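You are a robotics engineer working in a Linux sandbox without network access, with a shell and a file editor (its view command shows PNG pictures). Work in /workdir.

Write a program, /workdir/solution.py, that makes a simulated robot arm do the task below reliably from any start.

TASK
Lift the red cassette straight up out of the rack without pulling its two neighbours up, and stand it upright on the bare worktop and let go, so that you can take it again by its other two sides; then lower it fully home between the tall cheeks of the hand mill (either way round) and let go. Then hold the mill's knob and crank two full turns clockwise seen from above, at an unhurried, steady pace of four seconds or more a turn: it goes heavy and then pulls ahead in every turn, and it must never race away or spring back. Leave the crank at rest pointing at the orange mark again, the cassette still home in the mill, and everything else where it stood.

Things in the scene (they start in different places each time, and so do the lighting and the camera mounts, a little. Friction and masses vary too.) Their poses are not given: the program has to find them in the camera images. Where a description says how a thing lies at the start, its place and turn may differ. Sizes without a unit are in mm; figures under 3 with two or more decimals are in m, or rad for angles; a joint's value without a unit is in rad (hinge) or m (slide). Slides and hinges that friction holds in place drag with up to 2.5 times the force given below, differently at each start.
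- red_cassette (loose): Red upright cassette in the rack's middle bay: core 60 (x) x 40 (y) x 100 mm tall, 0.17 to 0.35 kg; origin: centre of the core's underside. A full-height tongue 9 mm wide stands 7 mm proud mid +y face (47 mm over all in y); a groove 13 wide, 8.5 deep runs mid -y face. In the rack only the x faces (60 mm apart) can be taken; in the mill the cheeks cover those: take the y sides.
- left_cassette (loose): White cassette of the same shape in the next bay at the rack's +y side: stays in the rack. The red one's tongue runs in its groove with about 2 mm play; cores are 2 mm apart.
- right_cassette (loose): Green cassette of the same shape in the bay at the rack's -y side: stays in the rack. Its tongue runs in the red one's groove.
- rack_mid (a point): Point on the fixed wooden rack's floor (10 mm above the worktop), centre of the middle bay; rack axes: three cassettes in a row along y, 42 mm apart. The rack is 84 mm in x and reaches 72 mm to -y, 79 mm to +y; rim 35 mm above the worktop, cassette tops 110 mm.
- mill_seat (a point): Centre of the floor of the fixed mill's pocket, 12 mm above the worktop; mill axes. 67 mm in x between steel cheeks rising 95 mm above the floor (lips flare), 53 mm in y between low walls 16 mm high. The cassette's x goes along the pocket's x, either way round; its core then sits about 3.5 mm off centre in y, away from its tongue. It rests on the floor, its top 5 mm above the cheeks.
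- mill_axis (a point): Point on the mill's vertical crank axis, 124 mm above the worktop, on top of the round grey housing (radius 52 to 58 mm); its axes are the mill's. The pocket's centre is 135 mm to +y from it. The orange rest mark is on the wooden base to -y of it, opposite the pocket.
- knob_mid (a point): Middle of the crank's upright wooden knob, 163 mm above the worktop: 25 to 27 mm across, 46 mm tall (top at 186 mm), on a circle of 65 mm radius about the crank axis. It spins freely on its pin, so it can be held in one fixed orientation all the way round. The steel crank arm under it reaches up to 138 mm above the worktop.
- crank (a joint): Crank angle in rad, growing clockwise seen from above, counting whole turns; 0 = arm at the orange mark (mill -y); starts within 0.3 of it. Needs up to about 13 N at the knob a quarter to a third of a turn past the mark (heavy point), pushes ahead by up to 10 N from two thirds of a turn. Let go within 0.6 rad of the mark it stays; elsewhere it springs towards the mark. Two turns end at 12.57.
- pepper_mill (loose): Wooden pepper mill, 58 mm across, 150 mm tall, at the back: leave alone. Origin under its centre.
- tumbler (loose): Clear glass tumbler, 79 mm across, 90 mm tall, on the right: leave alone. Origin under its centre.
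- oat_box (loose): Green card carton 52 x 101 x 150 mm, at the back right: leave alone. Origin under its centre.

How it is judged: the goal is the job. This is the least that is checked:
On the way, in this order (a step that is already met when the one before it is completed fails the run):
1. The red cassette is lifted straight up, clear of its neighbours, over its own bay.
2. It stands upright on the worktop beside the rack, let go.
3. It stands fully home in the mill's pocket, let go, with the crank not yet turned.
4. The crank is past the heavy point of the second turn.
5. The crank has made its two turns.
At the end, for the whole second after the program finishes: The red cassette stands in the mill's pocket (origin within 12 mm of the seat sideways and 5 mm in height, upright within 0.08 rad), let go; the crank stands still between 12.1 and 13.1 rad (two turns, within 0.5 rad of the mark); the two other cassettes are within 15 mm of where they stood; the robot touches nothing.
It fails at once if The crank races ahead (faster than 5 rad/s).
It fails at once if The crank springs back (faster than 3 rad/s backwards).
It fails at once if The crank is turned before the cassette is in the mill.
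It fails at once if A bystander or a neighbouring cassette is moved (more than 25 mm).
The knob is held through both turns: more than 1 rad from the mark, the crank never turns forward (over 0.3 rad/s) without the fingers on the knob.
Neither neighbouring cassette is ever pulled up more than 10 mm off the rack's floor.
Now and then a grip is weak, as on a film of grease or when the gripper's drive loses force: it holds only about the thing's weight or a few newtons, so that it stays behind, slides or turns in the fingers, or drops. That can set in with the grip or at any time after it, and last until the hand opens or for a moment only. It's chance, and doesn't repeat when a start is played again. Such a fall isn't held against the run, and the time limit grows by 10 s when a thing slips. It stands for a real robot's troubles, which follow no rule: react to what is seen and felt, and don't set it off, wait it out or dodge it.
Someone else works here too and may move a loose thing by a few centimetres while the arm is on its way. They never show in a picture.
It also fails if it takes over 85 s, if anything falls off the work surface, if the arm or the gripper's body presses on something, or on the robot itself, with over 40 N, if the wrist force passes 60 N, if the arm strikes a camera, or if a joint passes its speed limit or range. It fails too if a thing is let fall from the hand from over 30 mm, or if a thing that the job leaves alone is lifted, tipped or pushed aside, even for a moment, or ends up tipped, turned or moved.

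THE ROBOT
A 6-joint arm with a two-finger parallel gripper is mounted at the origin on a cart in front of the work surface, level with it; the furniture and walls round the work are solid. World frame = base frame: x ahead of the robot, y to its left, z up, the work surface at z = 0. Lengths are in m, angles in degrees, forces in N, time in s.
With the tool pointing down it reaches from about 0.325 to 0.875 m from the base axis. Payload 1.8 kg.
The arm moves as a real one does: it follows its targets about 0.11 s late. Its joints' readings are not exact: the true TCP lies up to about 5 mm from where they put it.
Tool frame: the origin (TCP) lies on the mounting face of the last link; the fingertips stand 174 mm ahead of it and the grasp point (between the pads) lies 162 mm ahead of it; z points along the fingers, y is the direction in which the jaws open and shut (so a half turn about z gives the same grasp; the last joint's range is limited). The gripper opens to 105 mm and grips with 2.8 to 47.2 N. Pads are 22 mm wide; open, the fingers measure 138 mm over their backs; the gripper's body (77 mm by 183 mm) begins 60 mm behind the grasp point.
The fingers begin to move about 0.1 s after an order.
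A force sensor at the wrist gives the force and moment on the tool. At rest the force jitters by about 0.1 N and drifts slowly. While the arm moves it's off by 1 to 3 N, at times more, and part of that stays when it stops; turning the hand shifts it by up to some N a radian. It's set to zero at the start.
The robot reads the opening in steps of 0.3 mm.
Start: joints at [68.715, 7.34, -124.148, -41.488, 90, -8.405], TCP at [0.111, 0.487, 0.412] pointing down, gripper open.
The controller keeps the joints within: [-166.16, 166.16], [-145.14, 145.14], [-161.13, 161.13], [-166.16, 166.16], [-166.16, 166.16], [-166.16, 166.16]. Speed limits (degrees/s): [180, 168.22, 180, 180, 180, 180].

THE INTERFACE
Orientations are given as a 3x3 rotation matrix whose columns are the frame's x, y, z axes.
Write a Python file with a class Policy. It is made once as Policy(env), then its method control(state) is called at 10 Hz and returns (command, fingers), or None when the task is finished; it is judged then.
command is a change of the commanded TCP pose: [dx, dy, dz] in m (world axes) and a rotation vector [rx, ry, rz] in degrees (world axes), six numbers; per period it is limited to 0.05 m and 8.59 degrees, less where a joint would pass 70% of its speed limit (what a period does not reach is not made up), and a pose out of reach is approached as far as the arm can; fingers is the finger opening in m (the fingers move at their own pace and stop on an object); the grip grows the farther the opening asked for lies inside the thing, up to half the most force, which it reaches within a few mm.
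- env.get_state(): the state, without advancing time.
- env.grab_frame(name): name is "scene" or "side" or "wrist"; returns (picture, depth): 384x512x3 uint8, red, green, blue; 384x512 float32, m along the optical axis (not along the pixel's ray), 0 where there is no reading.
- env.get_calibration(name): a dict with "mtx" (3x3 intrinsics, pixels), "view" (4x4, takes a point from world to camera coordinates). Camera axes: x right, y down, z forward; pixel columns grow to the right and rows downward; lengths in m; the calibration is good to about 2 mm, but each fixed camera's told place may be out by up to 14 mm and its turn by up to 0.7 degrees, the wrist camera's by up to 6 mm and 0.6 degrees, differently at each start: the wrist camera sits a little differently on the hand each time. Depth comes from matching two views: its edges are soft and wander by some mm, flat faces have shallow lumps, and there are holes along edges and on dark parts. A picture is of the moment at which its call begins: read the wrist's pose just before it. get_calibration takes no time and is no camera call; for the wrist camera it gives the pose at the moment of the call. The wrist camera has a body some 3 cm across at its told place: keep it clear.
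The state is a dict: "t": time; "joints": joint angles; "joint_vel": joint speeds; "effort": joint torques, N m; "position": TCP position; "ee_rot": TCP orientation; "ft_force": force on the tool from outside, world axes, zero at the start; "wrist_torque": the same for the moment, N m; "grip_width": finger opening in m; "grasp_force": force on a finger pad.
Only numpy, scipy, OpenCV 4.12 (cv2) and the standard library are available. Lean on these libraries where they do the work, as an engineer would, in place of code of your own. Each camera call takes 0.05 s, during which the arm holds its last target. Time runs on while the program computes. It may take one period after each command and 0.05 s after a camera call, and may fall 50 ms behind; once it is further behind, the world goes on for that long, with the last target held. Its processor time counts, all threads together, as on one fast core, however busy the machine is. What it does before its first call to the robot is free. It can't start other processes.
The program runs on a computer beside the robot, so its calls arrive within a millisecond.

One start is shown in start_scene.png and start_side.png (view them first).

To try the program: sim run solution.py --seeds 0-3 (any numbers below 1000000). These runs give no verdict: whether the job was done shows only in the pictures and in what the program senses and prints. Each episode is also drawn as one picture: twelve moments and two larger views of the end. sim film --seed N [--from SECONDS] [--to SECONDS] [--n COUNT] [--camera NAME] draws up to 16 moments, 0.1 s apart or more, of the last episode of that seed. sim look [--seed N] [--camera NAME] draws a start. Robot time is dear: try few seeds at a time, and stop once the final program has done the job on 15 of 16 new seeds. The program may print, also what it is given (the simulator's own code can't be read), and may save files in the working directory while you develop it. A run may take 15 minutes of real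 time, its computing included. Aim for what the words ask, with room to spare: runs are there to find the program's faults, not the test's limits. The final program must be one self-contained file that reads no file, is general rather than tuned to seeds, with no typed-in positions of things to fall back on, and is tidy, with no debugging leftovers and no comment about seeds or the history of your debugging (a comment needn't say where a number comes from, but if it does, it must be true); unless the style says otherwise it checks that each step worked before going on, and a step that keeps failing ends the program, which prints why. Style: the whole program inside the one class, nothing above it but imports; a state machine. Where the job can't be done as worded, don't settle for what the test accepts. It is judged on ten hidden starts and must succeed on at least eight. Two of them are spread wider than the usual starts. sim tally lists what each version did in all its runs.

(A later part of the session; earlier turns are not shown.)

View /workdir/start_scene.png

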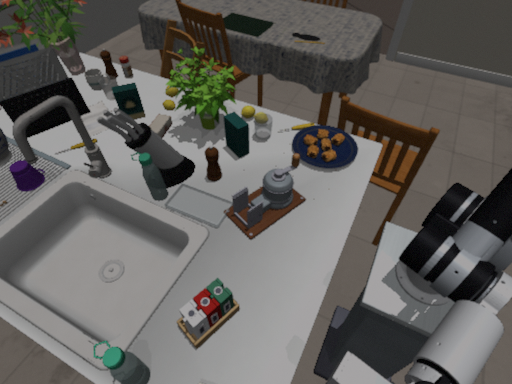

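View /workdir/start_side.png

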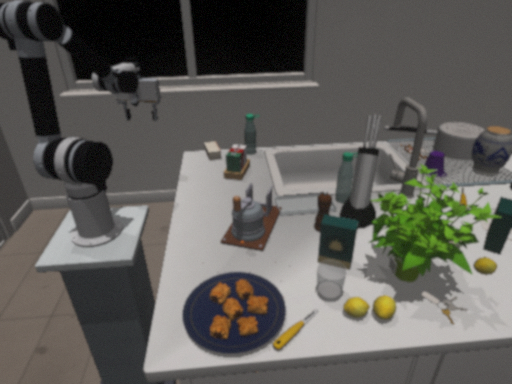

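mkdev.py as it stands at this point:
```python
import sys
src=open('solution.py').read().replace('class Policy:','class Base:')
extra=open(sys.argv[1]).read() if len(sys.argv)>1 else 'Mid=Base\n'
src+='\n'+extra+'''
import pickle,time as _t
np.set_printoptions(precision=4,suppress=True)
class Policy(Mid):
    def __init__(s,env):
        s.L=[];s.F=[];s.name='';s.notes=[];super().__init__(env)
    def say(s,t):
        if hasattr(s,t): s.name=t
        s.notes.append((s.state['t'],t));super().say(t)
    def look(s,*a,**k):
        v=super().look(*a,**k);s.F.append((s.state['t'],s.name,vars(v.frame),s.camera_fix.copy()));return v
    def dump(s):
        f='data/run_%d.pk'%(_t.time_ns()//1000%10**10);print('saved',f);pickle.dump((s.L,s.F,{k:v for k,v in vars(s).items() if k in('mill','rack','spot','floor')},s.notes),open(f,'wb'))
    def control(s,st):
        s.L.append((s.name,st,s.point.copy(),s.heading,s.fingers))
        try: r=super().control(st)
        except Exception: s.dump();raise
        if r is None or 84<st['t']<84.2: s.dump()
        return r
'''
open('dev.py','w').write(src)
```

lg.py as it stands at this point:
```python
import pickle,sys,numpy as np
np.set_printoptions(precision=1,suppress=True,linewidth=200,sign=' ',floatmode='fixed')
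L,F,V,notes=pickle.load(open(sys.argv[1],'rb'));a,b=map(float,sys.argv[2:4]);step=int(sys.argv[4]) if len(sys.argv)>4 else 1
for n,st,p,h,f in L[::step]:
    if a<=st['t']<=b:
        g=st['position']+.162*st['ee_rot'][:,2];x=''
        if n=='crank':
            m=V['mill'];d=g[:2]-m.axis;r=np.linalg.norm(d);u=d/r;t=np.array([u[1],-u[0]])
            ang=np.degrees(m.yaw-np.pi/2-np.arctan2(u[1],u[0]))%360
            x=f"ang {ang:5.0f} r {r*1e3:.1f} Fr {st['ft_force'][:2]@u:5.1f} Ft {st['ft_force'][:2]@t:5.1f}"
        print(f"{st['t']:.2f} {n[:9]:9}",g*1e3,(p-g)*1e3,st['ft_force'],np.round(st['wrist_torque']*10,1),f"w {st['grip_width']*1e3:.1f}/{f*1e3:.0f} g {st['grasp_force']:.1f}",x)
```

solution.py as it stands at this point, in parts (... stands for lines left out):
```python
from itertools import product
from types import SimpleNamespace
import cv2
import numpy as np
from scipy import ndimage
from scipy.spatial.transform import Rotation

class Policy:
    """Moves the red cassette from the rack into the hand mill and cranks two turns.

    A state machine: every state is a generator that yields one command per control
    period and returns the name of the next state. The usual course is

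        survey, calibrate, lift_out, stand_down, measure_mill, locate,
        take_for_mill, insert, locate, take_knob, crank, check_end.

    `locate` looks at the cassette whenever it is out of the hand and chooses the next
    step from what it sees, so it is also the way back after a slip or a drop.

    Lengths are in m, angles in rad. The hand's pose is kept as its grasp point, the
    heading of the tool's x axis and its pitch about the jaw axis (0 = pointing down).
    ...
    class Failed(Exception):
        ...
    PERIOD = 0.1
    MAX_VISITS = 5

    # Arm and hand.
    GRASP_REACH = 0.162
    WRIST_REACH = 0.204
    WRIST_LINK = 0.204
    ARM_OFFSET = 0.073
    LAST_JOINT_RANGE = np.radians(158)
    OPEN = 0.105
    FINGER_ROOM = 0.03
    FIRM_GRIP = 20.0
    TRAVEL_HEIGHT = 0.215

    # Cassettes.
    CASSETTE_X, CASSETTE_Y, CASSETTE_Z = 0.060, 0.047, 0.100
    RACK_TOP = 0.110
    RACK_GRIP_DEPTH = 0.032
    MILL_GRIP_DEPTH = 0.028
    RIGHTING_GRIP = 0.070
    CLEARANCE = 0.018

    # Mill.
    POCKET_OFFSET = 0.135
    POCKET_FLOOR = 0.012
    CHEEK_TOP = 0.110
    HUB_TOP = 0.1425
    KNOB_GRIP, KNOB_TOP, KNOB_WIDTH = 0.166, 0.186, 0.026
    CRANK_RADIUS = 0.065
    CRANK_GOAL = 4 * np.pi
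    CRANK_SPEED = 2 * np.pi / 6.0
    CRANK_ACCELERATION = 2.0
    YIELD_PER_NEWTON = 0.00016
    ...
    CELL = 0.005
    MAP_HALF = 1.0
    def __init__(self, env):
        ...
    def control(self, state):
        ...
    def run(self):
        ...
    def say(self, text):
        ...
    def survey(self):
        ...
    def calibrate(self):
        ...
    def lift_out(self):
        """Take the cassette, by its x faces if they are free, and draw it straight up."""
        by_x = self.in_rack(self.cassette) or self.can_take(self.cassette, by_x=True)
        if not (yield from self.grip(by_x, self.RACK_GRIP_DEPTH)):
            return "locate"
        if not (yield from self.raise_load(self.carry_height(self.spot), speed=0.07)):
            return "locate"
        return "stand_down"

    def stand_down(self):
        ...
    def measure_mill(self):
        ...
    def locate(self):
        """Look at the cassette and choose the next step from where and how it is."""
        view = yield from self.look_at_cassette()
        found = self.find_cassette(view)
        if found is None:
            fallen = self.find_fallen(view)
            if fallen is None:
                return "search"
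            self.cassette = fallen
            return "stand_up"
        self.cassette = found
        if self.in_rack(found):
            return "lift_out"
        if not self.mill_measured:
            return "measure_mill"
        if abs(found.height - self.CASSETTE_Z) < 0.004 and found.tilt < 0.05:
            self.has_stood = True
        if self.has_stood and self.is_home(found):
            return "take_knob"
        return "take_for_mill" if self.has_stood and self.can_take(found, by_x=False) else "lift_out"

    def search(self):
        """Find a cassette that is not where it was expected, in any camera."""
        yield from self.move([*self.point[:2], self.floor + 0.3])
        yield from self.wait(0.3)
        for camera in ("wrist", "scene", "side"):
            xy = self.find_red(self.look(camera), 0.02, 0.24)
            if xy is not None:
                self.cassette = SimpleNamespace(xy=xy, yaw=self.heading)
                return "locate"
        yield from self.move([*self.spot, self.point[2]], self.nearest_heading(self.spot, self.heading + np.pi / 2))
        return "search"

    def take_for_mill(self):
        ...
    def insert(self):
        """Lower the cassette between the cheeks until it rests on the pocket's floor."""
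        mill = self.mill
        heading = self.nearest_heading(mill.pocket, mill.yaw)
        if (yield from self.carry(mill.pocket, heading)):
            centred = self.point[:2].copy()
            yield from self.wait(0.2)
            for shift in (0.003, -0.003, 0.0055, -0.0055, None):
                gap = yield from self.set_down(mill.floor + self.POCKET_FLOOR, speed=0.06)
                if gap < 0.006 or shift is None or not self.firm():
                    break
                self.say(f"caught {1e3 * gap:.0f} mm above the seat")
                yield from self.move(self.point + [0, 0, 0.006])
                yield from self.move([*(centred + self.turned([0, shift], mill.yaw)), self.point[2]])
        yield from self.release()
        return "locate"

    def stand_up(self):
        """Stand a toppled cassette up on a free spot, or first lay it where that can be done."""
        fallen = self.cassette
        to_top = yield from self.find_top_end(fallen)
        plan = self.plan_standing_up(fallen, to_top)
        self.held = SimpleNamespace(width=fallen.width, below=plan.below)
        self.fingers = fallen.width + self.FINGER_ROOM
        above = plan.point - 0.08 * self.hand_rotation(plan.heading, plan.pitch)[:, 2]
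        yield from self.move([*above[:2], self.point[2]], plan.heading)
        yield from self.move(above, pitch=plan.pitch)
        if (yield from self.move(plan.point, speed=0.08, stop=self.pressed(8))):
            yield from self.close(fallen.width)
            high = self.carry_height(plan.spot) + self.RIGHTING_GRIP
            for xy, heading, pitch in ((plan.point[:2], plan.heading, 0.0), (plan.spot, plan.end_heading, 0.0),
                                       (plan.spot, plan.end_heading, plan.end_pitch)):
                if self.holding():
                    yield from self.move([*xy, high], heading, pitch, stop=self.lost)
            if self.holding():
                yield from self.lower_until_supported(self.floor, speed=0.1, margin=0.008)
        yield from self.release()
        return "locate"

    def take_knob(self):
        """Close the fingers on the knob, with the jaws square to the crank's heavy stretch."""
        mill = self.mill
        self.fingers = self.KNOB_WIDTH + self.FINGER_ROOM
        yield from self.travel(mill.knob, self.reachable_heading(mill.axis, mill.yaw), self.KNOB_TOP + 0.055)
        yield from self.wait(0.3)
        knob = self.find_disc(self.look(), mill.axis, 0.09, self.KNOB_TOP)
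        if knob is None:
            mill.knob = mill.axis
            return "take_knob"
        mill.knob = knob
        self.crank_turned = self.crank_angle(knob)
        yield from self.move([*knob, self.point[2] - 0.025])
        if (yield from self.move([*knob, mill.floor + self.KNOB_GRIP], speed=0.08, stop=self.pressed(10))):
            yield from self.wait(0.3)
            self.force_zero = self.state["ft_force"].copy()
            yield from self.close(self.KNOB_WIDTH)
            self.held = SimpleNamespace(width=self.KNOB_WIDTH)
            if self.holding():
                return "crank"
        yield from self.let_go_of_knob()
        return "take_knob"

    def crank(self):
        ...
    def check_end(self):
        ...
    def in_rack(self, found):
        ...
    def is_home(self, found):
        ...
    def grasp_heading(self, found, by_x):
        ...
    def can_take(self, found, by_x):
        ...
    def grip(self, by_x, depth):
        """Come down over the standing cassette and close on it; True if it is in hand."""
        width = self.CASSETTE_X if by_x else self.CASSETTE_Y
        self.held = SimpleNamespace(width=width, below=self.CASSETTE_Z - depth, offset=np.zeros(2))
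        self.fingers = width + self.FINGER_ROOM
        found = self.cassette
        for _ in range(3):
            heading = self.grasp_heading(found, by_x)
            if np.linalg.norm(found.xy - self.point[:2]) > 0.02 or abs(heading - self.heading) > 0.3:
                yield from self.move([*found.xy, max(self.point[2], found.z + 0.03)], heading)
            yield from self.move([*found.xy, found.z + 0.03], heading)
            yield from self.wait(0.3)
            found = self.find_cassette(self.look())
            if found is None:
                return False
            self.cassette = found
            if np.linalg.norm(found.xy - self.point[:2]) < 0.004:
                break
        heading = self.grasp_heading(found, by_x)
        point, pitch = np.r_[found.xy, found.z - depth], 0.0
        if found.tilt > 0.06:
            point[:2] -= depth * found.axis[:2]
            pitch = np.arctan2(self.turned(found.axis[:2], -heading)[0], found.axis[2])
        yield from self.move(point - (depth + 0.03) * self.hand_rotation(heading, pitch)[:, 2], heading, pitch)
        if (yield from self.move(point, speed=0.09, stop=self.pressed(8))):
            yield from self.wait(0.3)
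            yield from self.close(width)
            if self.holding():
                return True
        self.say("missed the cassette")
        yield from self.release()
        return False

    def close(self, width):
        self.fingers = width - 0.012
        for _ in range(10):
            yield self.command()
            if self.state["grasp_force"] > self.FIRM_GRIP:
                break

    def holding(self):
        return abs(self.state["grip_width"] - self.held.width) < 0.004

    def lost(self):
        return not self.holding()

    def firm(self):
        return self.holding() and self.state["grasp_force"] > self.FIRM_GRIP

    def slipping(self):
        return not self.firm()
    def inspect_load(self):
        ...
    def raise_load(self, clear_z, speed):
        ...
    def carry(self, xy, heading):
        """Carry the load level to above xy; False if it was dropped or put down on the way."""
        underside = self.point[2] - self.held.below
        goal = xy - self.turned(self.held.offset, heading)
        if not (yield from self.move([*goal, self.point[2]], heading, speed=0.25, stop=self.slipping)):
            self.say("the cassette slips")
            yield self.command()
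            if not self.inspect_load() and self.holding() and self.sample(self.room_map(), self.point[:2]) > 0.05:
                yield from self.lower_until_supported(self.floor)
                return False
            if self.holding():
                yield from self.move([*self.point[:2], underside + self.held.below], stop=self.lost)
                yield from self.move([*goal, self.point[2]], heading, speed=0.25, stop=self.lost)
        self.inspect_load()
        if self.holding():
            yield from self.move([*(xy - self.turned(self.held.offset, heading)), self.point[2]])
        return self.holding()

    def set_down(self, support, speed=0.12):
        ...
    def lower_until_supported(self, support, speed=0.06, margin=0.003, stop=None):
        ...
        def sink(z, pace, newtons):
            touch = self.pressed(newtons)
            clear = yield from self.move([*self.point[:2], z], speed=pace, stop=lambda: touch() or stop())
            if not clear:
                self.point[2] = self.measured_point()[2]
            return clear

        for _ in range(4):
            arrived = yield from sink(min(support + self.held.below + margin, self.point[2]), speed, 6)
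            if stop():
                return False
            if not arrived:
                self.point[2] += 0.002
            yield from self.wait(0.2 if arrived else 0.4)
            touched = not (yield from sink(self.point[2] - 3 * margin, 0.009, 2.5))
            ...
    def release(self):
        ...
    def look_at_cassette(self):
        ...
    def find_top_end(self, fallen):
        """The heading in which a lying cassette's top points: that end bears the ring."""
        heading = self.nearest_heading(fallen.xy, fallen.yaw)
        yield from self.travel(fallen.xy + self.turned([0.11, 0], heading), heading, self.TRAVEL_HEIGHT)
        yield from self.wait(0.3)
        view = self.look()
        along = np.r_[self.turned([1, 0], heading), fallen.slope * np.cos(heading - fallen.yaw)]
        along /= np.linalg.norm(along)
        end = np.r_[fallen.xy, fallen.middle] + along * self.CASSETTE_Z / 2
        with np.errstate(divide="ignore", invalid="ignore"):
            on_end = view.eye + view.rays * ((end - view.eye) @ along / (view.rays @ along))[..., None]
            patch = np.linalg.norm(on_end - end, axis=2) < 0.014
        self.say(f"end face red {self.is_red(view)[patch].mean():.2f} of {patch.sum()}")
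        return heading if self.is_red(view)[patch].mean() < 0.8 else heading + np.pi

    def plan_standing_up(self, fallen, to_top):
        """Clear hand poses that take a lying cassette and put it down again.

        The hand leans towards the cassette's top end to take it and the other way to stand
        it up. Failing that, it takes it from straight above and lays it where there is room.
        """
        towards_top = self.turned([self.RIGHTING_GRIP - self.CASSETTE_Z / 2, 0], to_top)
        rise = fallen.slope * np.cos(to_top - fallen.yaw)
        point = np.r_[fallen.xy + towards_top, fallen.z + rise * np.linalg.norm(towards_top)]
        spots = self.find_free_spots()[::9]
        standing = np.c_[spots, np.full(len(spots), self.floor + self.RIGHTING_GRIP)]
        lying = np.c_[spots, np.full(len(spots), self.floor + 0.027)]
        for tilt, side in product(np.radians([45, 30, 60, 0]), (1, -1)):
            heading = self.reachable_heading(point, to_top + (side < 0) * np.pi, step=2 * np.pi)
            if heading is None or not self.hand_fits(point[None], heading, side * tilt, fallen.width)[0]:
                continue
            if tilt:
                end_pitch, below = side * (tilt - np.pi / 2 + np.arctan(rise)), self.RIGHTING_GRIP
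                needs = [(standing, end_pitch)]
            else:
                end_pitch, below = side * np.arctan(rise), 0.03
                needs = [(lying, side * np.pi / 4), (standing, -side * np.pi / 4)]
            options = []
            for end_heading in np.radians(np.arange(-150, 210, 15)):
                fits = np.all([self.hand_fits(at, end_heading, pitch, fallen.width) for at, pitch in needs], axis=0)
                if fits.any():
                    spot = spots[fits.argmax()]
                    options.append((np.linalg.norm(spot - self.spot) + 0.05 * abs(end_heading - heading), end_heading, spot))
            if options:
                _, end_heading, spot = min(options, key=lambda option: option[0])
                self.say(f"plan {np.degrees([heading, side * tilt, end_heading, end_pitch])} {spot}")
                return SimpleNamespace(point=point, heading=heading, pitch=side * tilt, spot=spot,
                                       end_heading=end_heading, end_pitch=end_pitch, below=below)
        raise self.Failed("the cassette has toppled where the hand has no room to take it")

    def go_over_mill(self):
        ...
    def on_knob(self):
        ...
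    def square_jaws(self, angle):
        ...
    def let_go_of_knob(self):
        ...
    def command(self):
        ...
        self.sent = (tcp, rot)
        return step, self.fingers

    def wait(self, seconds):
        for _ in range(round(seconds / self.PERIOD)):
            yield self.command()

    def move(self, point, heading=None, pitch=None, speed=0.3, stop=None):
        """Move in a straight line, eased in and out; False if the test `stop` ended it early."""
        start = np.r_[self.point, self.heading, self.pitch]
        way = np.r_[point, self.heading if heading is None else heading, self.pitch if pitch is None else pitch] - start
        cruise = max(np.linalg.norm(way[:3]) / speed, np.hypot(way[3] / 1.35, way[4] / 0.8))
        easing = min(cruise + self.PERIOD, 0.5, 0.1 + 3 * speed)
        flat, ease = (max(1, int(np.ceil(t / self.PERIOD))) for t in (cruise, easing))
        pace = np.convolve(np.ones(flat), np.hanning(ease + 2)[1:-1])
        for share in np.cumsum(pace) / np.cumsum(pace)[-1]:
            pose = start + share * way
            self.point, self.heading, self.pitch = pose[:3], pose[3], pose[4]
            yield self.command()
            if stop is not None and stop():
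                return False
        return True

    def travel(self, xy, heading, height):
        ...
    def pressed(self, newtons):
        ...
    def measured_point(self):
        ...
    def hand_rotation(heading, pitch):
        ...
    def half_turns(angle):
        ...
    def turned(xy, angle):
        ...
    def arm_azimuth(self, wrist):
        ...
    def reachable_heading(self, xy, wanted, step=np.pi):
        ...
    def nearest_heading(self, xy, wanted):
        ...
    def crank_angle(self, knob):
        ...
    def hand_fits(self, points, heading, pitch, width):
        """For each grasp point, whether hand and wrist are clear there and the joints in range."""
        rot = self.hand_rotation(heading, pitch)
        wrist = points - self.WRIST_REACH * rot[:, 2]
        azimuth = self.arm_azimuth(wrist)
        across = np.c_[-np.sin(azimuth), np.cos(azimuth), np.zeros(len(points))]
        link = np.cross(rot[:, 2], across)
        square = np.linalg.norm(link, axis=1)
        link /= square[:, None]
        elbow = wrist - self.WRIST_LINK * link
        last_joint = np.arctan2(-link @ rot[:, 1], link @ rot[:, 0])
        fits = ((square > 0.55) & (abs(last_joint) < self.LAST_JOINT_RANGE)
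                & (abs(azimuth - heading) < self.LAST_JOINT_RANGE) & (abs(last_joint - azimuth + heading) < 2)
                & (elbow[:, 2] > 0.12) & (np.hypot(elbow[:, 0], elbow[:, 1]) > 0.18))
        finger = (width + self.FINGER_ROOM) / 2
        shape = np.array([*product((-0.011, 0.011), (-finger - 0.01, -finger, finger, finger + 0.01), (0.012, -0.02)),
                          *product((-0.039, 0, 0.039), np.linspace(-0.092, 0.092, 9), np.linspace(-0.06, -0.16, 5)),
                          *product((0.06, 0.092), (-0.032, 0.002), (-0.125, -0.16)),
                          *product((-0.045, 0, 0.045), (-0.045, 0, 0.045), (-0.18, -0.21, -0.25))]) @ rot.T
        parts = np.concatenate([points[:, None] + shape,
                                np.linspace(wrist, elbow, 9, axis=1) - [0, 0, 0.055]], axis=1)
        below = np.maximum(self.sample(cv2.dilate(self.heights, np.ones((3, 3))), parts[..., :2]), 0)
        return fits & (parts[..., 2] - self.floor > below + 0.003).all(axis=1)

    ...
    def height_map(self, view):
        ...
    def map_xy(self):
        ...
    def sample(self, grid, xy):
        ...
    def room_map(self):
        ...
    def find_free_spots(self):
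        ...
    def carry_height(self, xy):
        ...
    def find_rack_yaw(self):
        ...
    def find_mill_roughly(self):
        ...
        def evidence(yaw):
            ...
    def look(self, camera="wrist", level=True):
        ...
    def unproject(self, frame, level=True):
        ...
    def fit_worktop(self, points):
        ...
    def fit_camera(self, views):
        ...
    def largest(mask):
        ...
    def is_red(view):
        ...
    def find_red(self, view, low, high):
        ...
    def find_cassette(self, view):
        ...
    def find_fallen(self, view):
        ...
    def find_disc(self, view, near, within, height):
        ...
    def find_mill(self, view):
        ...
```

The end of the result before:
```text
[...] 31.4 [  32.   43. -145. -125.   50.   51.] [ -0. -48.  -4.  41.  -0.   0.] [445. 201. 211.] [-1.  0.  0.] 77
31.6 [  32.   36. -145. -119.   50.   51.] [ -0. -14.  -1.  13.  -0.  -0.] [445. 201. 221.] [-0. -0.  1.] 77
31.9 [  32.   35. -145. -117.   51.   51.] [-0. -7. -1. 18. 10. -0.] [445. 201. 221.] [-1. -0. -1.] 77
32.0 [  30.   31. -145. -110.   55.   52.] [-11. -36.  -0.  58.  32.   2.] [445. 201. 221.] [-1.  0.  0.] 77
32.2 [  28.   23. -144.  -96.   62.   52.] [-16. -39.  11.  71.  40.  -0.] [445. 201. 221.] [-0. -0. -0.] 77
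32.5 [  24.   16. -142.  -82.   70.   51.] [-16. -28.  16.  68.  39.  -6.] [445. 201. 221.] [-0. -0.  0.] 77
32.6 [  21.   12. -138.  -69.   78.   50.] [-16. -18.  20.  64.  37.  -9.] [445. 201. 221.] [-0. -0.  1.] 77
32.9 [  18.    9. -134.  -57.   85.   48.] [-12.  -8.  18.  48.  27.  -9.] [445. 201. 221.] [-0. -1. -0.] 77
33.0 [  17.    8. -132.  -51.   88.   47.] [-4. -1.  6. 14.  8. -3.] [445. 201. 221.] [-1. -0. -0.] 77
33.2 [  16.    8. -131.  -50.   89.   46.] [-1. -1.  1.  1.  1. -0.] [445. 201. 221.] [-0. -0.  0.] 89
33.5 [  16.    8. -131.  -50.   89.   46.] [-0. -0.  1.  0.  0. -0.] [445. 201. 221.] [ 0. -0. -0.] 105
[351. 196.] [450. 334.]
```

```bash
cd /workdir; cat > ed.py <<'E'
s=open('solution.py').read()
def rep(a,b,n=1):
    global s
    assert s.count(a)==n,(s.count(a),a); s=s.replace(a,b)
def block(a,b,new):
    global s
    i=s.index(a);j=s.index(b,i);s=s[:i]+new+s[j:]
def save(): open('solution.py','w').write(s)
E
python3 - <<'E'
exec(open('ed.py').read())
rep("    ARM_OFFSET = 0.073\n","    ARM_OFFSET = 0.073\n    SHOULDER = np.array([0.0, 0.0, 0.277])\n")
rep("    CLEARANCE = 0.018\n","    CLEARANCE = 0.018\n    CARRY_SPEED = 0.14\n")
rep("heading, speed=0.25, stop=","heading, speed=self.CARRY_SPEED, stop=",2)
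block("        elbow = wrist","        finger = (width",'''        forearm_end = wrist - self.WRIST_LINK * link
        last_joint = np.arctan2(-link @ rot[:, 1], link @ rot[:, 0])
        fits = ((square > 0.55) & (abs(last_joint) < self.LAST_JOINT_RANGE)
                & (abs(azimuth - heading) < self.LAST_JOINT_RANGE) & (abs(last_joint - azimuth + heading) < 2)
                & (forearm_end[:, 2] > 0.13) & (np.linalg.norm(forearm_end[:, :2], axis=1) > 0.19)
                & (np.linalg.norm(forearm_end - self.SHOULDER, axis=1) < 0.69))
''')
rep("np.linspace(wrist, elbow,","np.linspace(wrist, forearm_end,")
rep('''            if heading is None or not self.hand_fits(point[None], heading, side * tilt, fallen.width)[0]:
                continue
''','''            if heading is None:
                continue
            above = point - 0.08 * self.hand_rotation(heading, side * tilt)[:, 2]
            if not self.hand_fits(np.array([point, above]), heading, side * tilt, fallen.width).all():
                continue
''')
rep("SimpleNamespace(point=point, heading=heading,","SimpleNamespace(point=point, above=above, heading=heading,")
rep('''        above = plan.point - 0.08 * self.hand_rotation(plan.heading, plan.pitch)[:, 2]
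        yield from self.move([*above[:2], self.point[2]], plan.heading)
        yield from self.move(above, pitch=plan.pitch)
''','''        yield from self.move([*plan.above[:2], self.point[2]], plan.heading)
        yield from self.move(plan.above, pitch=plan.pitch)
        yield from self.settle()
''')
rep('''        heading = self.nearest_heading(fallen.xy, fallen.yaw)
        yield from self.travel(fallen.xy + self.turned([0.11, 0], heading), heading, self.TRAVEL_HEIGHT)
        yield from self.wait(0.3)
''','''        heading = self.nearest_heading(fallen.xy, fallen.yaw)
        if not 0.35 < np.linalg.norm(fallen.xy + self.turned([0.11, 0], heading)) < 0.82:
            heading = self.reachable_heading(fallen.xy, heading - np.copysign(np.pi, heading))
        yield from self.travel(fallen.xy + self.turned([0.11, 0], heading), heading, self.TRAVEL_HEIGHT)
        yield from self.settle()
''')
rep('''            yield from self.wait(0.3)
            view = self.look()''','''            yield from self.settle()
            view = self.look()''')
rep('''            yield from self.wait(0.3)
            found = self''','''            yield from self.settle()
            found = self''')
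rep('''        yield from self.wait(0.3)
        knob = self''','''        yield from self.settle()
        knob = self''')
rep('''    def move(self''','''    def settle(self):
        """Let the free hand come to rest, and make up any way that the controller left out."""
        for seconds, allowed in ((0.3, 0.003), (0.6, 0.002)):
            yield from self.wait(seconds)
            turn = Rotation.from_matrix(self.state["ee_rot"] @ self.sent[1].T).magnitude()
            if np.linalg.norm((self.measured_point() - self.point) * [1, 1, 0.6]) < allowed and turn < 0.015:
                return
        self.sent = (self.state["position"].copy(), self.state["ee_rot"].copy())
        yield from self.wait(0.5)

    def move(self''')
block("    def close(","    def lost",'''    def close(self, width):
        """Squeeze a thing of known width; True if the fingers stop at that width."""
        self.fingers = width - 0.012
        for _ in range(8):
            yield self.command()
            if self.state["grasp_force"] > self.FIRM_GRIP:
                break
        return abs(self.state["grip_width"] - width) < 0.0025

    def holding(self):
        return self.state["grip_width"] > self.held.width - 0.008

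''')
rep('''            yield from self.close(width)
            if self.holding():
                return True''','''            if (yield from self.close(width)):
                return True''')
rep('''            yield from self.close(self.KNOB_WIDTH)
            self.held = SimpleNamespace(width=self.KNOB_WIDTH)
            if self.holding():
''','''            self.held = SimpleNamespace(width=self.KNOB_WIDTH)
            if (yield from self.close(self.KNOB_WIDTH)):
''')
rep('''        if (yield from self.move(plan.point, speed=0.08, stop=self.pressed(8))):
            yield from self.close(fallen.width)
''','''        arrived = yield from self.move(plan.point, speed=0.08, stop=self.pressed(8))
        if arrived and (yield from self.close(fallen.width)):
''')
rep("self.point[2] - 3 * margin, 0.009","self.point[2] - 3 * margin - (0 if arrived else 0.008), 0.009")
rep("margin=0.008","margin=0.006")
rep('''                yield from self.move([*(centred + self.turned([0, shift], mill.yaw)), self.point[2]])''','''                aside = [shift, 0] if gap > self.CASSETTE_Z / 2 else [0, shift]
                yield from self.move([*(centred + self.turned(aside, mill.yaw)), self.point[2]])''')
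import re
s=re.sub(r'\n +self.say\(f"mill \{axis\}.*','',s)
save()
E
cat > x2.py <<'E'
class Mid(Base):
    # development only: injected faults, chosen by how far the rack stands to the left
    n=0;done=();fake=False
    PLAN=PLANX
    def once(s,k,cond):
        if k in s.PLAN and k not in s.done and cond: s.done+=(k,);print('   inject',k,s.state['t']);return True
    def firm(s): return super().firm() and not s.fake
    def command(s):
        c,f=super().command();g=s.measured_point()
        if s.held is None: return c,f
        if s.once('carry1',s.name=='stand_down' and np.linalg.norm(g[:2]-s.rack)>.125): s.n=4
        if s.once('rack',s.name=='lift_out' and f<.055 and g[2]>.14): s.n=4
        if s.once('racktop',s.name=='stand_down'): s.n=4
        if s.once('carry2',s.name=='insert' and np.linalg.norm(g[:2]-s.mill.pocket)<.13): s.n=4
        if s.once('pocket',s.name=='insert' and np.linalg.norm(g[:2]-s.mill.pocket)<.01 and g[2]<.17): s.n=4
        if s.once('wall',s.name=='take_for_mill'): s.mill.pocket=s.mill.pocket+s.turned([0,.005],s.mill.yaw)
        if s.once('k1',s.name=='crank' and s.crank_turned>1.2) or s.once('k2',s.name=='crank' and s.crank_turned>9.1): s.fake=True
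        if s.fake and f>.04: s.fake=False
        if s.n>0: s.n-=1;f=s.held.width+.0003
        return c,f
E
t(){ sed "s/PLANX/$1/" x2.py > x3.py; python3 mkdev.py x3.py; cp dev.py dev_$2.py; sim run dev_$2.py --seeds $2; }
t "('carry1','wall')" 8; t "('rack','pocket','k1','k2')" 9; t "('racktop','carry2')" 10
```

```text
seed 8: ran (28.85 s)
  peaks (forces smoothed over 0.04 s; joint_speed as a share of its limit): {'wrist_N': 2.79, 'joint_speed': 0.57}
  printed:
      0.0 s  survey
      0.1 s  calibrate
      4.6 s  lift_out
      9.7 s  stand_down
       inject carry1 11.05
     11.2 s  the cassette slips
     12.7 s  measure_mill
     14.9 s  locate
     16.6 s  search
     18.9 s  search
     21.1 s  search
     23.2 s  search
     25.4 s  search
     27.6 s  giving up: the step 'search' keeps failing
    saved data/run_5237681317.pk
seed 8 drawn, picture: /workdir/pics/film_18_8.png
1 run
seed 9: ran (70.9 s)
  peaks (forces smoothed over 0.04 s; joint_speed as a share of its limit): {'wrist_N': 36.5, 'joint_speed': 0.56}
  printed:
      0.0 s  survey
      0.1 s  calibrate
      4.5 s  lift_out
       inject rack 8.5
      8.8 s  the cassette slips
     10.2 s  locate
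     10.8 s  lift_out
     13.8 s  the cassette slips
     16.8 s  locate
     17.2 s  lift_out
     22.3 s  stand_down
     28.2 s  measure_mill
     30.2 s  locate
     31.9 s  take_for_mill
     36.6 s  insert
       inject pocket 39.75
     40.0 s  the cassette slips
     41.4 s  locate
     41.8 s  take_knob
     45.2 s  crank
       inject k1 46.5
     46.6 s  the grip on the knob is weak
     52.9 s  take_knob
     58.0 s  crank
       inject k2 60.95
     61.0 s  the grip on the knob is weak
     66.2 s  check_end
     69.5 s  the crank rests at 12.51 rad
     69.5 s  done
    saved data/run_5332977508.pk
seed 9 drawn, picture: /workdir/pics/film_19_9.png
1 run
seed 10: stopped at 85.00 s: out of time (85.0 s, 0.3 s of it while the program computed)
  peaks (forces smoothed over 0.04 s; joint_speed as a share of its limit): {'wrist_N': 5.48, 'joint_speed': 0.44}
  printed:
      0.0 s  survey
      0.1 s  calibrate
      4.8 s  lift_out
      9.9 s  stand_down
       inject racktop 9.9
     10.2 s  the cassette slips
     11.7 s  measure_mill
     14.2 s  locate
     16.8 s  lift_out
     22.1 s  stand_down
     28.1 s  locate
     30.1 s  take_for_mill
     34.4 s  insert
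       inject carry2 35.5
     35.7 s  the cassette slips
     37.2 s  locate
     38.9 s  fallen 0.098 0.063
     38.9 s  stand_up
     40.1 s  end face red 0.47 of 455
     40.1 s  plan [ 27.1887  30.      75.     -53.9697] [0.5675 0.2189]
     46.4 s  locate
     48.3 s  fallen 0.097 0.065
     48.3 s  stand_up
     50.2 s  end face red 0.54 of 446
     50.2 s  plan [ 28.8514  30.      75.     -53.8115] [0.5675 0.2189]
     56.5 s  locate
     58.4 s  fallen 0.097 0.065
     58.4 s  stand_up
     60.4 s  end face red 0.52 of 448
     60.4 s  plan [ 27.6988  30.      75.     -53.7049] [0.5675 0.2189]
     66.7 s  locate
     68.6 s  fallen 0.097 0.065
     68.6 s  stand_up
     70.5 s  end face red 0.54 of 452
     70.5 s  plan [ 29.1074  30.      75.     -53.4145] [0.5675 0.2189]
     76.7 s  locate
     78.6 s  fallen 0.097 0.064
     78.6 s  stand_up
     80.6 s  end face red 0.53 of 445
     80.6 s  plan [ 27.9327  30.      75.     -53.4747] [0.5675 0.2189]
    saved data/run_5433707270.pk
seed 10 drawn, picture: /workdir/pics/film_20_10.png
1 run
```

```bash
cd /workdir; sim film --seed 8 --from 10.9 --to 12.4 --n 16;  python3 lg.py data/run_5332977508.pk 12.5 16.5 ; python3 lg.py data/run_5332977508.pk 59 67 3; python3 lg.py data/run_5433707270.pk 42 45.5 2; python3 - <<'E'
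import pickle,numpy as np,cv2
ims=[]
L,F,V,_=pickle.load(open('data/run_5433707270.pk','rb'))
ims+=[f[2]['picture'] for f in F if 36<f[0]<41][:2]
L,F,V,_=pickle.load(open('data/run_5332977508.pk','rb'))
ims+=[f[2]['picture'] for f in F if 10<f[0]<19][:6]
while len(ims)<8: ims.append(ims[0]*0)
cv2.imwrite('a.png',np.vstack([np.hstack(ims[:4]),np.hstack(ims[4:8])])[...,::-1])
E
```

View /workdir/a.png

View /workdir/pics/part_2_8.png

```text
picture: /workdir/pics/part_2_8.png
12.55 lift_out  [ 441.3  329.6  116.6] [ 0.1  0.2 -9.6] [-0.6 -0.4 -0.0] [-0.2 -0.1 -0.0] w 90.1/90 g 0.0 
12.65 lift_out  [ 441.3  329.7  107.6] [ 0.1  0.2 -9.5] [-0.4  0.0 -0.1] [-0.3 -0.1  0.1] w 90.1/90 g 0.0 
12.75 lift_out  [ 441.4  329.7   99.2] [-0.0  0.2 -8.7] [-0.5 -0.5 -0.9] [-0.2 -0.0  0.1] w 90.1/90 g 0.0 
12.85 lift_out  [ 441.2  329.6   91.4] [ 0.2  0.3 -5.3] [-0.5 -0.2 -0.4] [-0.3  0.1  0.1] w 90.1/90 g 0.0 
12.95 lift_out  [ 440.9  329.4   86.3] [ 0.4  0.4 -1.4] [-0.8 -0.1 -0.3] [-0.2 -0.2 -0.0] w 90.1/90 g 0.0 
13.05 lift_out  [ 441.1  329.5   85.0] [ 0.3  0.3 -0.2] [-0.7 -0.1 -0.2] [-0.3 -0.1  0.1] w 90.1/90 g 0.0 
13.15 lift_out  [ 441.4  329.7   85.3] [ 0.0  0.2 -0.4] [-0.6 -0.2 -0.0] [-0.3 -0.1  0.0] w 90.1/90 g 0.0 
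13.25 lift_out  [ 441.4  329.7   85.3] [ 0.0  0.2 -0.4] [-0.6 -0.3 -0.2] [-0.3 -0.0  0.1] w 90.1/90 g 0.0 
13.35 lift_out  [ 441.4  329.7   85.3] [ 0.0  0.2 -0.4] [-0.6 -0.2 -0.1] [-0.3 -0.2  0.0] w 90.1/48 g 0.0 
13.45 lift_out  [ 441.4  329.7   85.3] [ 0.0  0.2 -0.5] [-0.7  0.1 -0.1] [ 0.0  0.1  0.1] w 78.3/48 g 0.0 
13.55 lift_out  [ 441.5  329.5   85.3] [-0.1  0.3 -0.5] [ 6.4  3.2 -2.6] [  4.2 -13.0   0.4] w 59.9/48 g 5.2 
13.65 lift_out  [ 441.5  329.5   85.3] [-0.1  0.3 -0.5] [-0.6 -0.3  0.4] [-1.0  1.0  0.3] w 59.9/48 g 23.6 
13.75 lift_out  [ 441.5  329.6   85.3] [-0.1  0.3  0.4] [ 0.3 -0.0 -0.3] [ 0.5 -2.6  0.1] w 59.9/48 g 14.1 
13.85 lift_out  [ 441.5  329.6   85.3] [-0.1  0.3  0.4] [-0.1 -0.0 -0.2] [ 0.4 -2.0  0.1] w 59.9/48 g 8.4 
14.00 lift_out  [ 441.5  329.5   85.3] [-0.1  0.3  0.4] [-0.1 -0.0 -0.0] [ 0.3 -2.0  0.0] w 59.9/48 g 8.3 
14.10 lift_out  [ 441.5  329.6   85.3] [-0.1  0.3  0.4] [-0.0  0.1 -0.6] [ 0.4 -2.1  0.1] w 59.9/48 g 8.3 
14.20 lift_out  [ 441.7  329.7   86.0] [-0.3  0.2 -0.2] [-1.1 -0.4 -0.9] [-0.5  0.3 -0.0] w 59.9/48 g 8.3 
14.30 lift_out  [ 441.8  329.8   86.6] [-0.5  0.1 -1.3] [-1.7 -0.4 -1.1] [-0.8  1.4  0.2] w 59.9/48 g 8.3 
14.40 lift_out  [ 441.9  329.8   86.7] [-0.5  0.1 -2.1] [-1.4 -0.4 -0.8] [-0.8  1.3  0.1] w 59.9/48 g 8.3 
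14.50 lift_out  [ 441.9  329.8   86.7] [-0.5  0.1 -3.0] [-1.4 -0.5 -0.8] [-0.7  1.3  0.0] w 59.9/48 g 8.3 
14.60 lift_out  [ 441.9  329.8   86.7] [-0.5  0.1 -3.8] [-1.5 -0.4 -0.8] [-0.7  1.3  0.1] w 59.9/48 g 8.3 
14.70 lift_out  [ 441.9  329.8   86.6] [-0.5  0.1 -4.5] [-1.1 -0.3  0.8] [-0.5  0.9  0.1] w 59.9/48 g 8.3 
14.80 lift_out  [ 442.0  329.8   85.5] [-0.6  0.0 -4.2] [-1.8 -0.5  0.6] [-0.6  1.7  0.1] w 59.9/48 g 8.3 
14.90 lift_out  [ 441.9  329.8   83.6] [-0.5  0.1 -3.2] [-0.4 -0.0  1.0] [ 0.0 -1.1  0.1] w 59.9/48 g 8.3 
15.00 lift_out  [ 441.9  329.8   82.1] [-0.5  0.1 -2.4] [ 0.5  0.4  1.0] [ 0.4 -2.5  0.2] w 59.9/48 g 8.3 
15.10 lift_out  [ 441.9  329.7   81.0] [-0.5  0.1 -2.1] [ 0.2  0.5  0.6] [ 0.4 -2.4  0.0] w 59.9/48 g 8.3 
15.20 lift_out  [ 441.8  329.8   80.0] [-0.4  0.1 -2.0] [-0.1  0.2  0.8] [ 0.4 -2.2  0.1] w 59.9/48 g 8.3 
15.30 lift_out  [ 441.9  329.8   79.2] [-0.5  0.1 -2.0] [-0.0 -0.0  0.7] [ 0.3 -1.7  0.1] w 59.9/48 g 8.3 
15.40 lift_out  [ 441.9  329.8   78.4] [-0.5  0.1 -1.6] [-0.1  0.1  0.6] [ 0.4 -1.9  0.1] w 59.9/48 g 8.3 
15.50 lift_out  [ 441.9  329.8   77.9] [-0.5  0.1 -1.1] [ 0.1  0.1  0.6] [ 0.5 -2.4  0.1] w 59.9/90 g 8.3 
15.60 lift_out  [ 441.0  329.3   77.1] [ 0.4  0.6 -0.3] [-0.6 -0.1 -0.0] [-0.3  0.1  0.0] w 71.7/90 g 0.0 
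15.70 lift_out  [ 440.9  329.2   77.1] [ 0.4  0.6 -0.3] [-0.6 -0.1 -0.2] [-0.3 -0.0  0.1] w 86.9/90 g 0.0 
15.80 lift_out  [ 440.9  329.3   77.1] [ 0.4  0.6 -0.3] [-0.6 -0.1 -0.0] [-0.3 -0.1 -0.0] w 89.5/90 g 0.0 
15.90 lift_out  [ 440.9  329.3   77.1] [ 0.5  0.6  1.7] [-0.4 -0.1 -0.2] [-0.3  0.0  0.0] w 89.8/90 g 0.0 
16.00 lift_out  [ 440.9  329.3   77.5] [ 0.4  0.6  9.4] [-0.4  0.2 -0.1] [-0.2 -0.3  0.2] w 90.1/90 g 0.0 
16.10 lift_out  [ 439.2  328.3   81.9] [  2.2   1.6  21.0] [-0.5  0.8 -1.4] [-0.4 -0.0  0.1] w 90.1/90 g 0.0 
16.20 lift_out  [ 437.9  327.5   96.1] [  3.5   2.3  28.9] [-1.0 -0.2 -0.8] [-0.2 -0.2 -0.0] w 90.1/90 g 0.0 
16.30 lift_out  [ 436.9  327.0  116.7] [  4.5   2.9  32.4] [-0.9 -0.1 -0.4] [-0.4 -0.1  0.0] w 90.1/90 g 0.0 
16.40 lift_out  [ 437.8  327.5  141.7] [  3.5   2.3  31.5] [ 0.3  1.7  0.1] [-0.1 -0.1  0.0] w 90.1/90 g 0.0 
16.50 lift_out  [ 438.4  327.9  166.5] [  3.0   2.0  28.8] [-0.7 -0.0  0.0] [-0.2 -0.1  0.1] w 90.1/90 g 0.0 
59.05 crank     [ 459.4 -156.0  172.3] [-9.2  2.3  0.1] [ -1.6 -17.0   5.0] [-30.1   2.3   0.4] w 25.7/14 g 23.6 ang    38 r 63.7 Fr  16.1 Ft  -5.9
59.35 crank     [ 442.4 -144.9  172.2] [-6.9  6.1  0.2] [10.6 -1.6 -1.0] [ -2.6 -19.8   0.1] w 25.7/14 g 23.6 ang    56 r 64.3 Fr  -6.2 Ft  -8.8
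59.65 crank     [ 430.9 -129.0  172.1] [-4.5  8.8 -0.0] [  3.7 -11.1   1.2] [-20.4  -7.5   0.3] w 25.7/14 g 23.6 ang    74 r 63.8 Fr   2.1 Ft -11.5
59.95 crank     [ 424.4 -110.2  171.9] [-1.7 10.0  0.2] [ -0.9 -13.7   3.0] [-24.4   0.9   0.4] w 25.7/14 g 23.6 ang    92 r 63.7 Fr   3.3 Ft -13.3
60.25 crank     [423.9 -89.7 171.7] [ 1.2  9.9  0.8] [ -6.7 -12.4   6.3] [-21.6  11.3   0.4] w 25.7/14 g 23.6 ang   110 r 63.7 Fr   4.9 Ft -13.2
60.55 crank     [428.5 -69.8 172.3] [ 5.9  8.1 -0.1] [ 18.6 -21.1 -24.1] [-36.1 -35.0   0.7] w 25.7/14 g 23.6 ang   129 r 65.2 Fr -26.0 Ft -10.7
60.85 crank     [441.1 -53.3 171.7] [ 7.6  5.8 -0.1] [-11.8  -0.7  12.6] [ 1.5 21.2 -0.2] w 25.7/14 g 23.6 ang   147 r 64.5 Fr   7.9 Ft  -8.8
61.15 crank     [455.7 -41.5 172.0] [ 8.0  3.0 -0.2] [-2.3 -8.7 -0.8] [-11.5   5.0   0.3] w 25.7/14 g 23.6 ang   164 r 65.1 Fr  -6.5 Ft  -6.2
61.45 crank     [462.4 -38.5 172.0] [ 2.7  0.7  0.1] [-1.6 -8.4  1.0] [-12.0   3.1   0.2] w 25.7/14 g 23.6 ang   170 r 64.9 Fr  -7.1 Ft  -4.7
61.75 crank     [465.7 -37.7 172.1] [ 6.9  1.8 -0.2] [-3.6 -6.7 -0.6] [-8.3  3.9  0.3] w 25.7/14 g 23.6 ang   173 r 64.5 Fr  -5.1 Ft  -5.7
62.05 crank     [480.5 -34.5 172.2] [10.1  0.5 -0.2] [-3.7 -2.1  1.5] [-1.3  3.5  0.2] w 25.7/14 g 23.6 ang   187 r 64.4 Fr  -1.7 Ft  -3.9
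62.35 crank     [500.7 -35.7 172.3] [ 9.7 -2.2 -0.3] [-1.4  0.8  0.5] [ 1.5 -1.3  0.1] w 25.7/14 g 23.6 ang   205 r 64.4 Fr   0.5 Ft  -1.5
62.65 crank     [519.0 -41.9 172.3] [ 8.5 -6.5 -0.3] [ -8.7 -17.2   3.9] [-31.1  12.1   0.3] w 25.7/14 g 23.6 ang   222 r 65.0 Fr -19.2 Ft   0.8
62.95 crank     [533.6 -54.0 172.6] [ 6.7 -9.7 -0.4] [-2.0 -7.1 -0.1] [-12.7   0.2   0.1] w 25.7/14 g 23.6 ang   239 r 64.5 Fr  -6.4 Ft   3.8
63.25 crank     [544.6 -70.1 172.7] [  4.2 -11.6  -0.7] [-0.8 -5.1 -0.4] [-10.7  -4.3   0.2] w 25.7/14 g 23.6 ang   256 r 64.2 Fr  -3.0 Ft   4.2
63.55 crank     [550.2 -88.9 172.9] [  1.4 -12.7  -1.1] [ 4.4 -2.5 -2.8] [ -9.8 -11.9   0.0] w 25.7/14 g 23.6 ang   274 r 63.9 Fr   3.9 Ft   3.2
63.85 crank     [ 549.8 -108.8  173.1] [ -1.7 -12.8  -1.4] [10.0 -3.5 -4.3] [-11.3 -19.9  -0.1] w 25.7/14 g 23.6 ang   292 r 63.7 Fr  10.5 Ft   1.8
64.15 crank     [ 544.7 -127.7  172.5] [ -7.0 -11.6  -0.8] [-13.3   6.3  22.9] [  9.8  22.8   0.2] w 25.7/14 g 23.6 ang   309 r 64.6 Fr -14.7 Ft   0.4
64.45 crank     [ 531.5 -143.8  173.1] [-9.1 -9.2 -0.2] [ 13.6 -10.6  -4.0] [-21.4 -25.7  -0.2] w 25.7/14 g 23.6 ang   328 r 63.5 Fr  17.1 Ft  -2.3
64.75 crank     [ 515.4 -156.0  172.9] [-9.6 -5.9 -0.6] [ 9.0 -9.9  2.7] [-21.1 -17.2  -0.1] w 25.7/14 g 23.6 ang   346 r 64.1 Fr  12.9 Ft  -3.7
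65.05 crank     [ 504.1 -160.6  172.9] [-3.9 -3.0 -0.6] [  7.2 -12.4   1.2] [-25.4 -13.5  -0.1] w 25.7/14 g 23.6 ang   357 r 64.4 Fr  13.9 Ft  -3.6
65.35 crank     [ 503.6 -160.8  172.9] [-3.5 -2.9 -0.6] [  7.1 -12.1   1.6] [-25.2 -13.3  -0.1] w 25.7/56 g 23.6 ang   358 r 64.4 Fr  13.5 Ft  -3.7
65.65 crank     [ 501.3 -161.0  172.2] [-1.1 -2.6  0.1] [-0.1  0.4 -0.1] [-0.2  0.0  0.0] w 55.6/56 g 0.0 ang   360 r 64.1 Fr  -0.4 Ft   0.1
65.95 crank     [ 495.1 -160.9  180.0] [ 5.0 -2.8 22.1] [-0.8  0.6 -1.4] [-0.1  0.2 -0.0] w 55.9/56 g 0.0 ang     5 r 62.9 Fr  -0.7 Ft   0.7
66.25 crank     [ 497.1 -162.0  227.1] [ 3.0 -1.7  4.8] [-0.9  0.8  0.4] [-0.1  0.3 -0.1] w 55.9/56 g 0.0 ang     3 r 64.2 Fr  -0.9 Ft   0.7
66.55 check_end [ 497.5 -162.2  231.6] [-0.2  2.6  2.7] [-0.7  0.1 -0.5] [-0.2  0.1 -0.1] w 85.9/105 g 0.0 
66.85 check_end [ 493.6 -159.3  241.1] [-3.9 10.7 -0.5] [-0.8 -0.4 -0.2] [-0.2  0.1 -0.1] w 105.0/105 g 0.0 
42.06 stand_up  [ 709.6  234.1  111.6] [-0.8  1.3 -1.3] [ 0.0 -0.0  0.1] [ 1.5 -3.1 -0.1] w 90.1/90 g 0.0 
42.26 stand_up  [ 709.2  235.3  111.7] [-2.7 -1.0 -5.8] [ 0.5  0.1  0.5] [ 1.4 -3.3 -0.0] w 90.1/90 g 0.0 
42.46 stand_up  [ 702.8  233.5   96.9] [-2.9 -2.6 -3.9] [-0.2 -0.2  0.1] [ 1.5 -3.0  0.1] w 90.1/90 g 0.0 
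42.66 stand_up  [ 695.6  231.4   84.4] [-2.8 -4.2 -5.2] [ 0.0 -0.2 -0.4] [ 1.3 -3.1 -0.0] w 90.1/90 g 0.0 
42.86 stand_up  [ 687.9  229.2   70.6] [-2.3 -5.7 -5.4] [ 0.3  0.0  0.1] [ 1.4 -3.1  0.0] w 90.1/90 g 0.0 
43.06 stand_up  [ 680.4  227.1   56.8] [-1.8 -7.1 -5.3] [-0.3  0.1 -0.0] [ 1.5 -3.2  0.1] w 90.1/90 g 0.0 
43.26 stand_up  [ 674.4  222.8   45.7] [-0.7 -5.3 -3.7] [-0.2 -0.1 -0.1] [ 1.3 -3.0  0.1] w 90.1/90 g 0.0 
43.46 stand_up  [ 673.2  218.4   41.7] [ 0.0 -1.3 -0.7] [-0.3 -0.1 -0.3] [ 1.4 -3.1 -0.0] w 90.1/48 g 0.0 
43.66 stand_up  [ 673.6  217.5   41.8] [-0.4 -0.4 -0.8] [-0.6 -0.3 -0.5] [ 1.5 -2.7 -0.3] w 67.8/48 g 23.5 
43.86 stand_up  [ 673.6  217.5   41.8] [-0.4 -0.4 -0.8] [ 0.0 -0.1 -0.2] [ 1.5 -3.1  0.0] w 79.3/90 g 0.0 
44.06 stand_up  [ 673.6  217.6   41.8] [-0.4 -0.4 -0.8] [ 0.1 -0.0 -0.1] [ 1.4 -3.1  0.1] w 89.8/90 g 0.0 
44.26 stand_up  [ 674.2  217.7   43.8] [-1.1 -0.5  6.4] [-0.5 -0.5 -0.1] [ 1.5 -3.3 -0.1] w 90.1/90 g 0.0 
44.46 stand_up  [ 670.0  216.7   61.2] [  3.1   0.5  24.0] [-0.2 -1.1 -1.1] [ 1.6 -3.1 -0.0] w 90.1/90 g 0.0 
44.66 stand_up  [ 671.5  217.0  104.4] [  1.7   0.2  25.0] [ 1.8 -0.2  0.6] [ 1.4 -3.0  0.0] w 90.1/90 g 0.0 
44.86 stand_up  [ 671.9  217.1  149.2] [  1.3   0.1  24.3] [ 0.7 -0.9 -0.2] [ 1.4 -3.1  0.0] w 90.1/90 g 0.0 
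45.06 stand_up  [ 672.3  217.2  191.4] [ 0.9 -0.1 17.1] [ 0.5 -0.7  0.2] [ 1.4 -2.8  0.1] w 90.1/90 g 0.0 
45.26 stand_up  [ 672.8  217.4  215.2] [ 0.4 -0.2  2.5] [-0.4 -0.3  0.5] [ 1.3 -2.9 -0.0] w 90.1/90 g 0.0 
45.46 stand_up  [ 673.5  217.0  218.6] [-0.3  0.2 -0.9] [ 0.4  0.2  0.6] [ 1.5 -3.0  0.0] w 90.1/90 g 0.0
```

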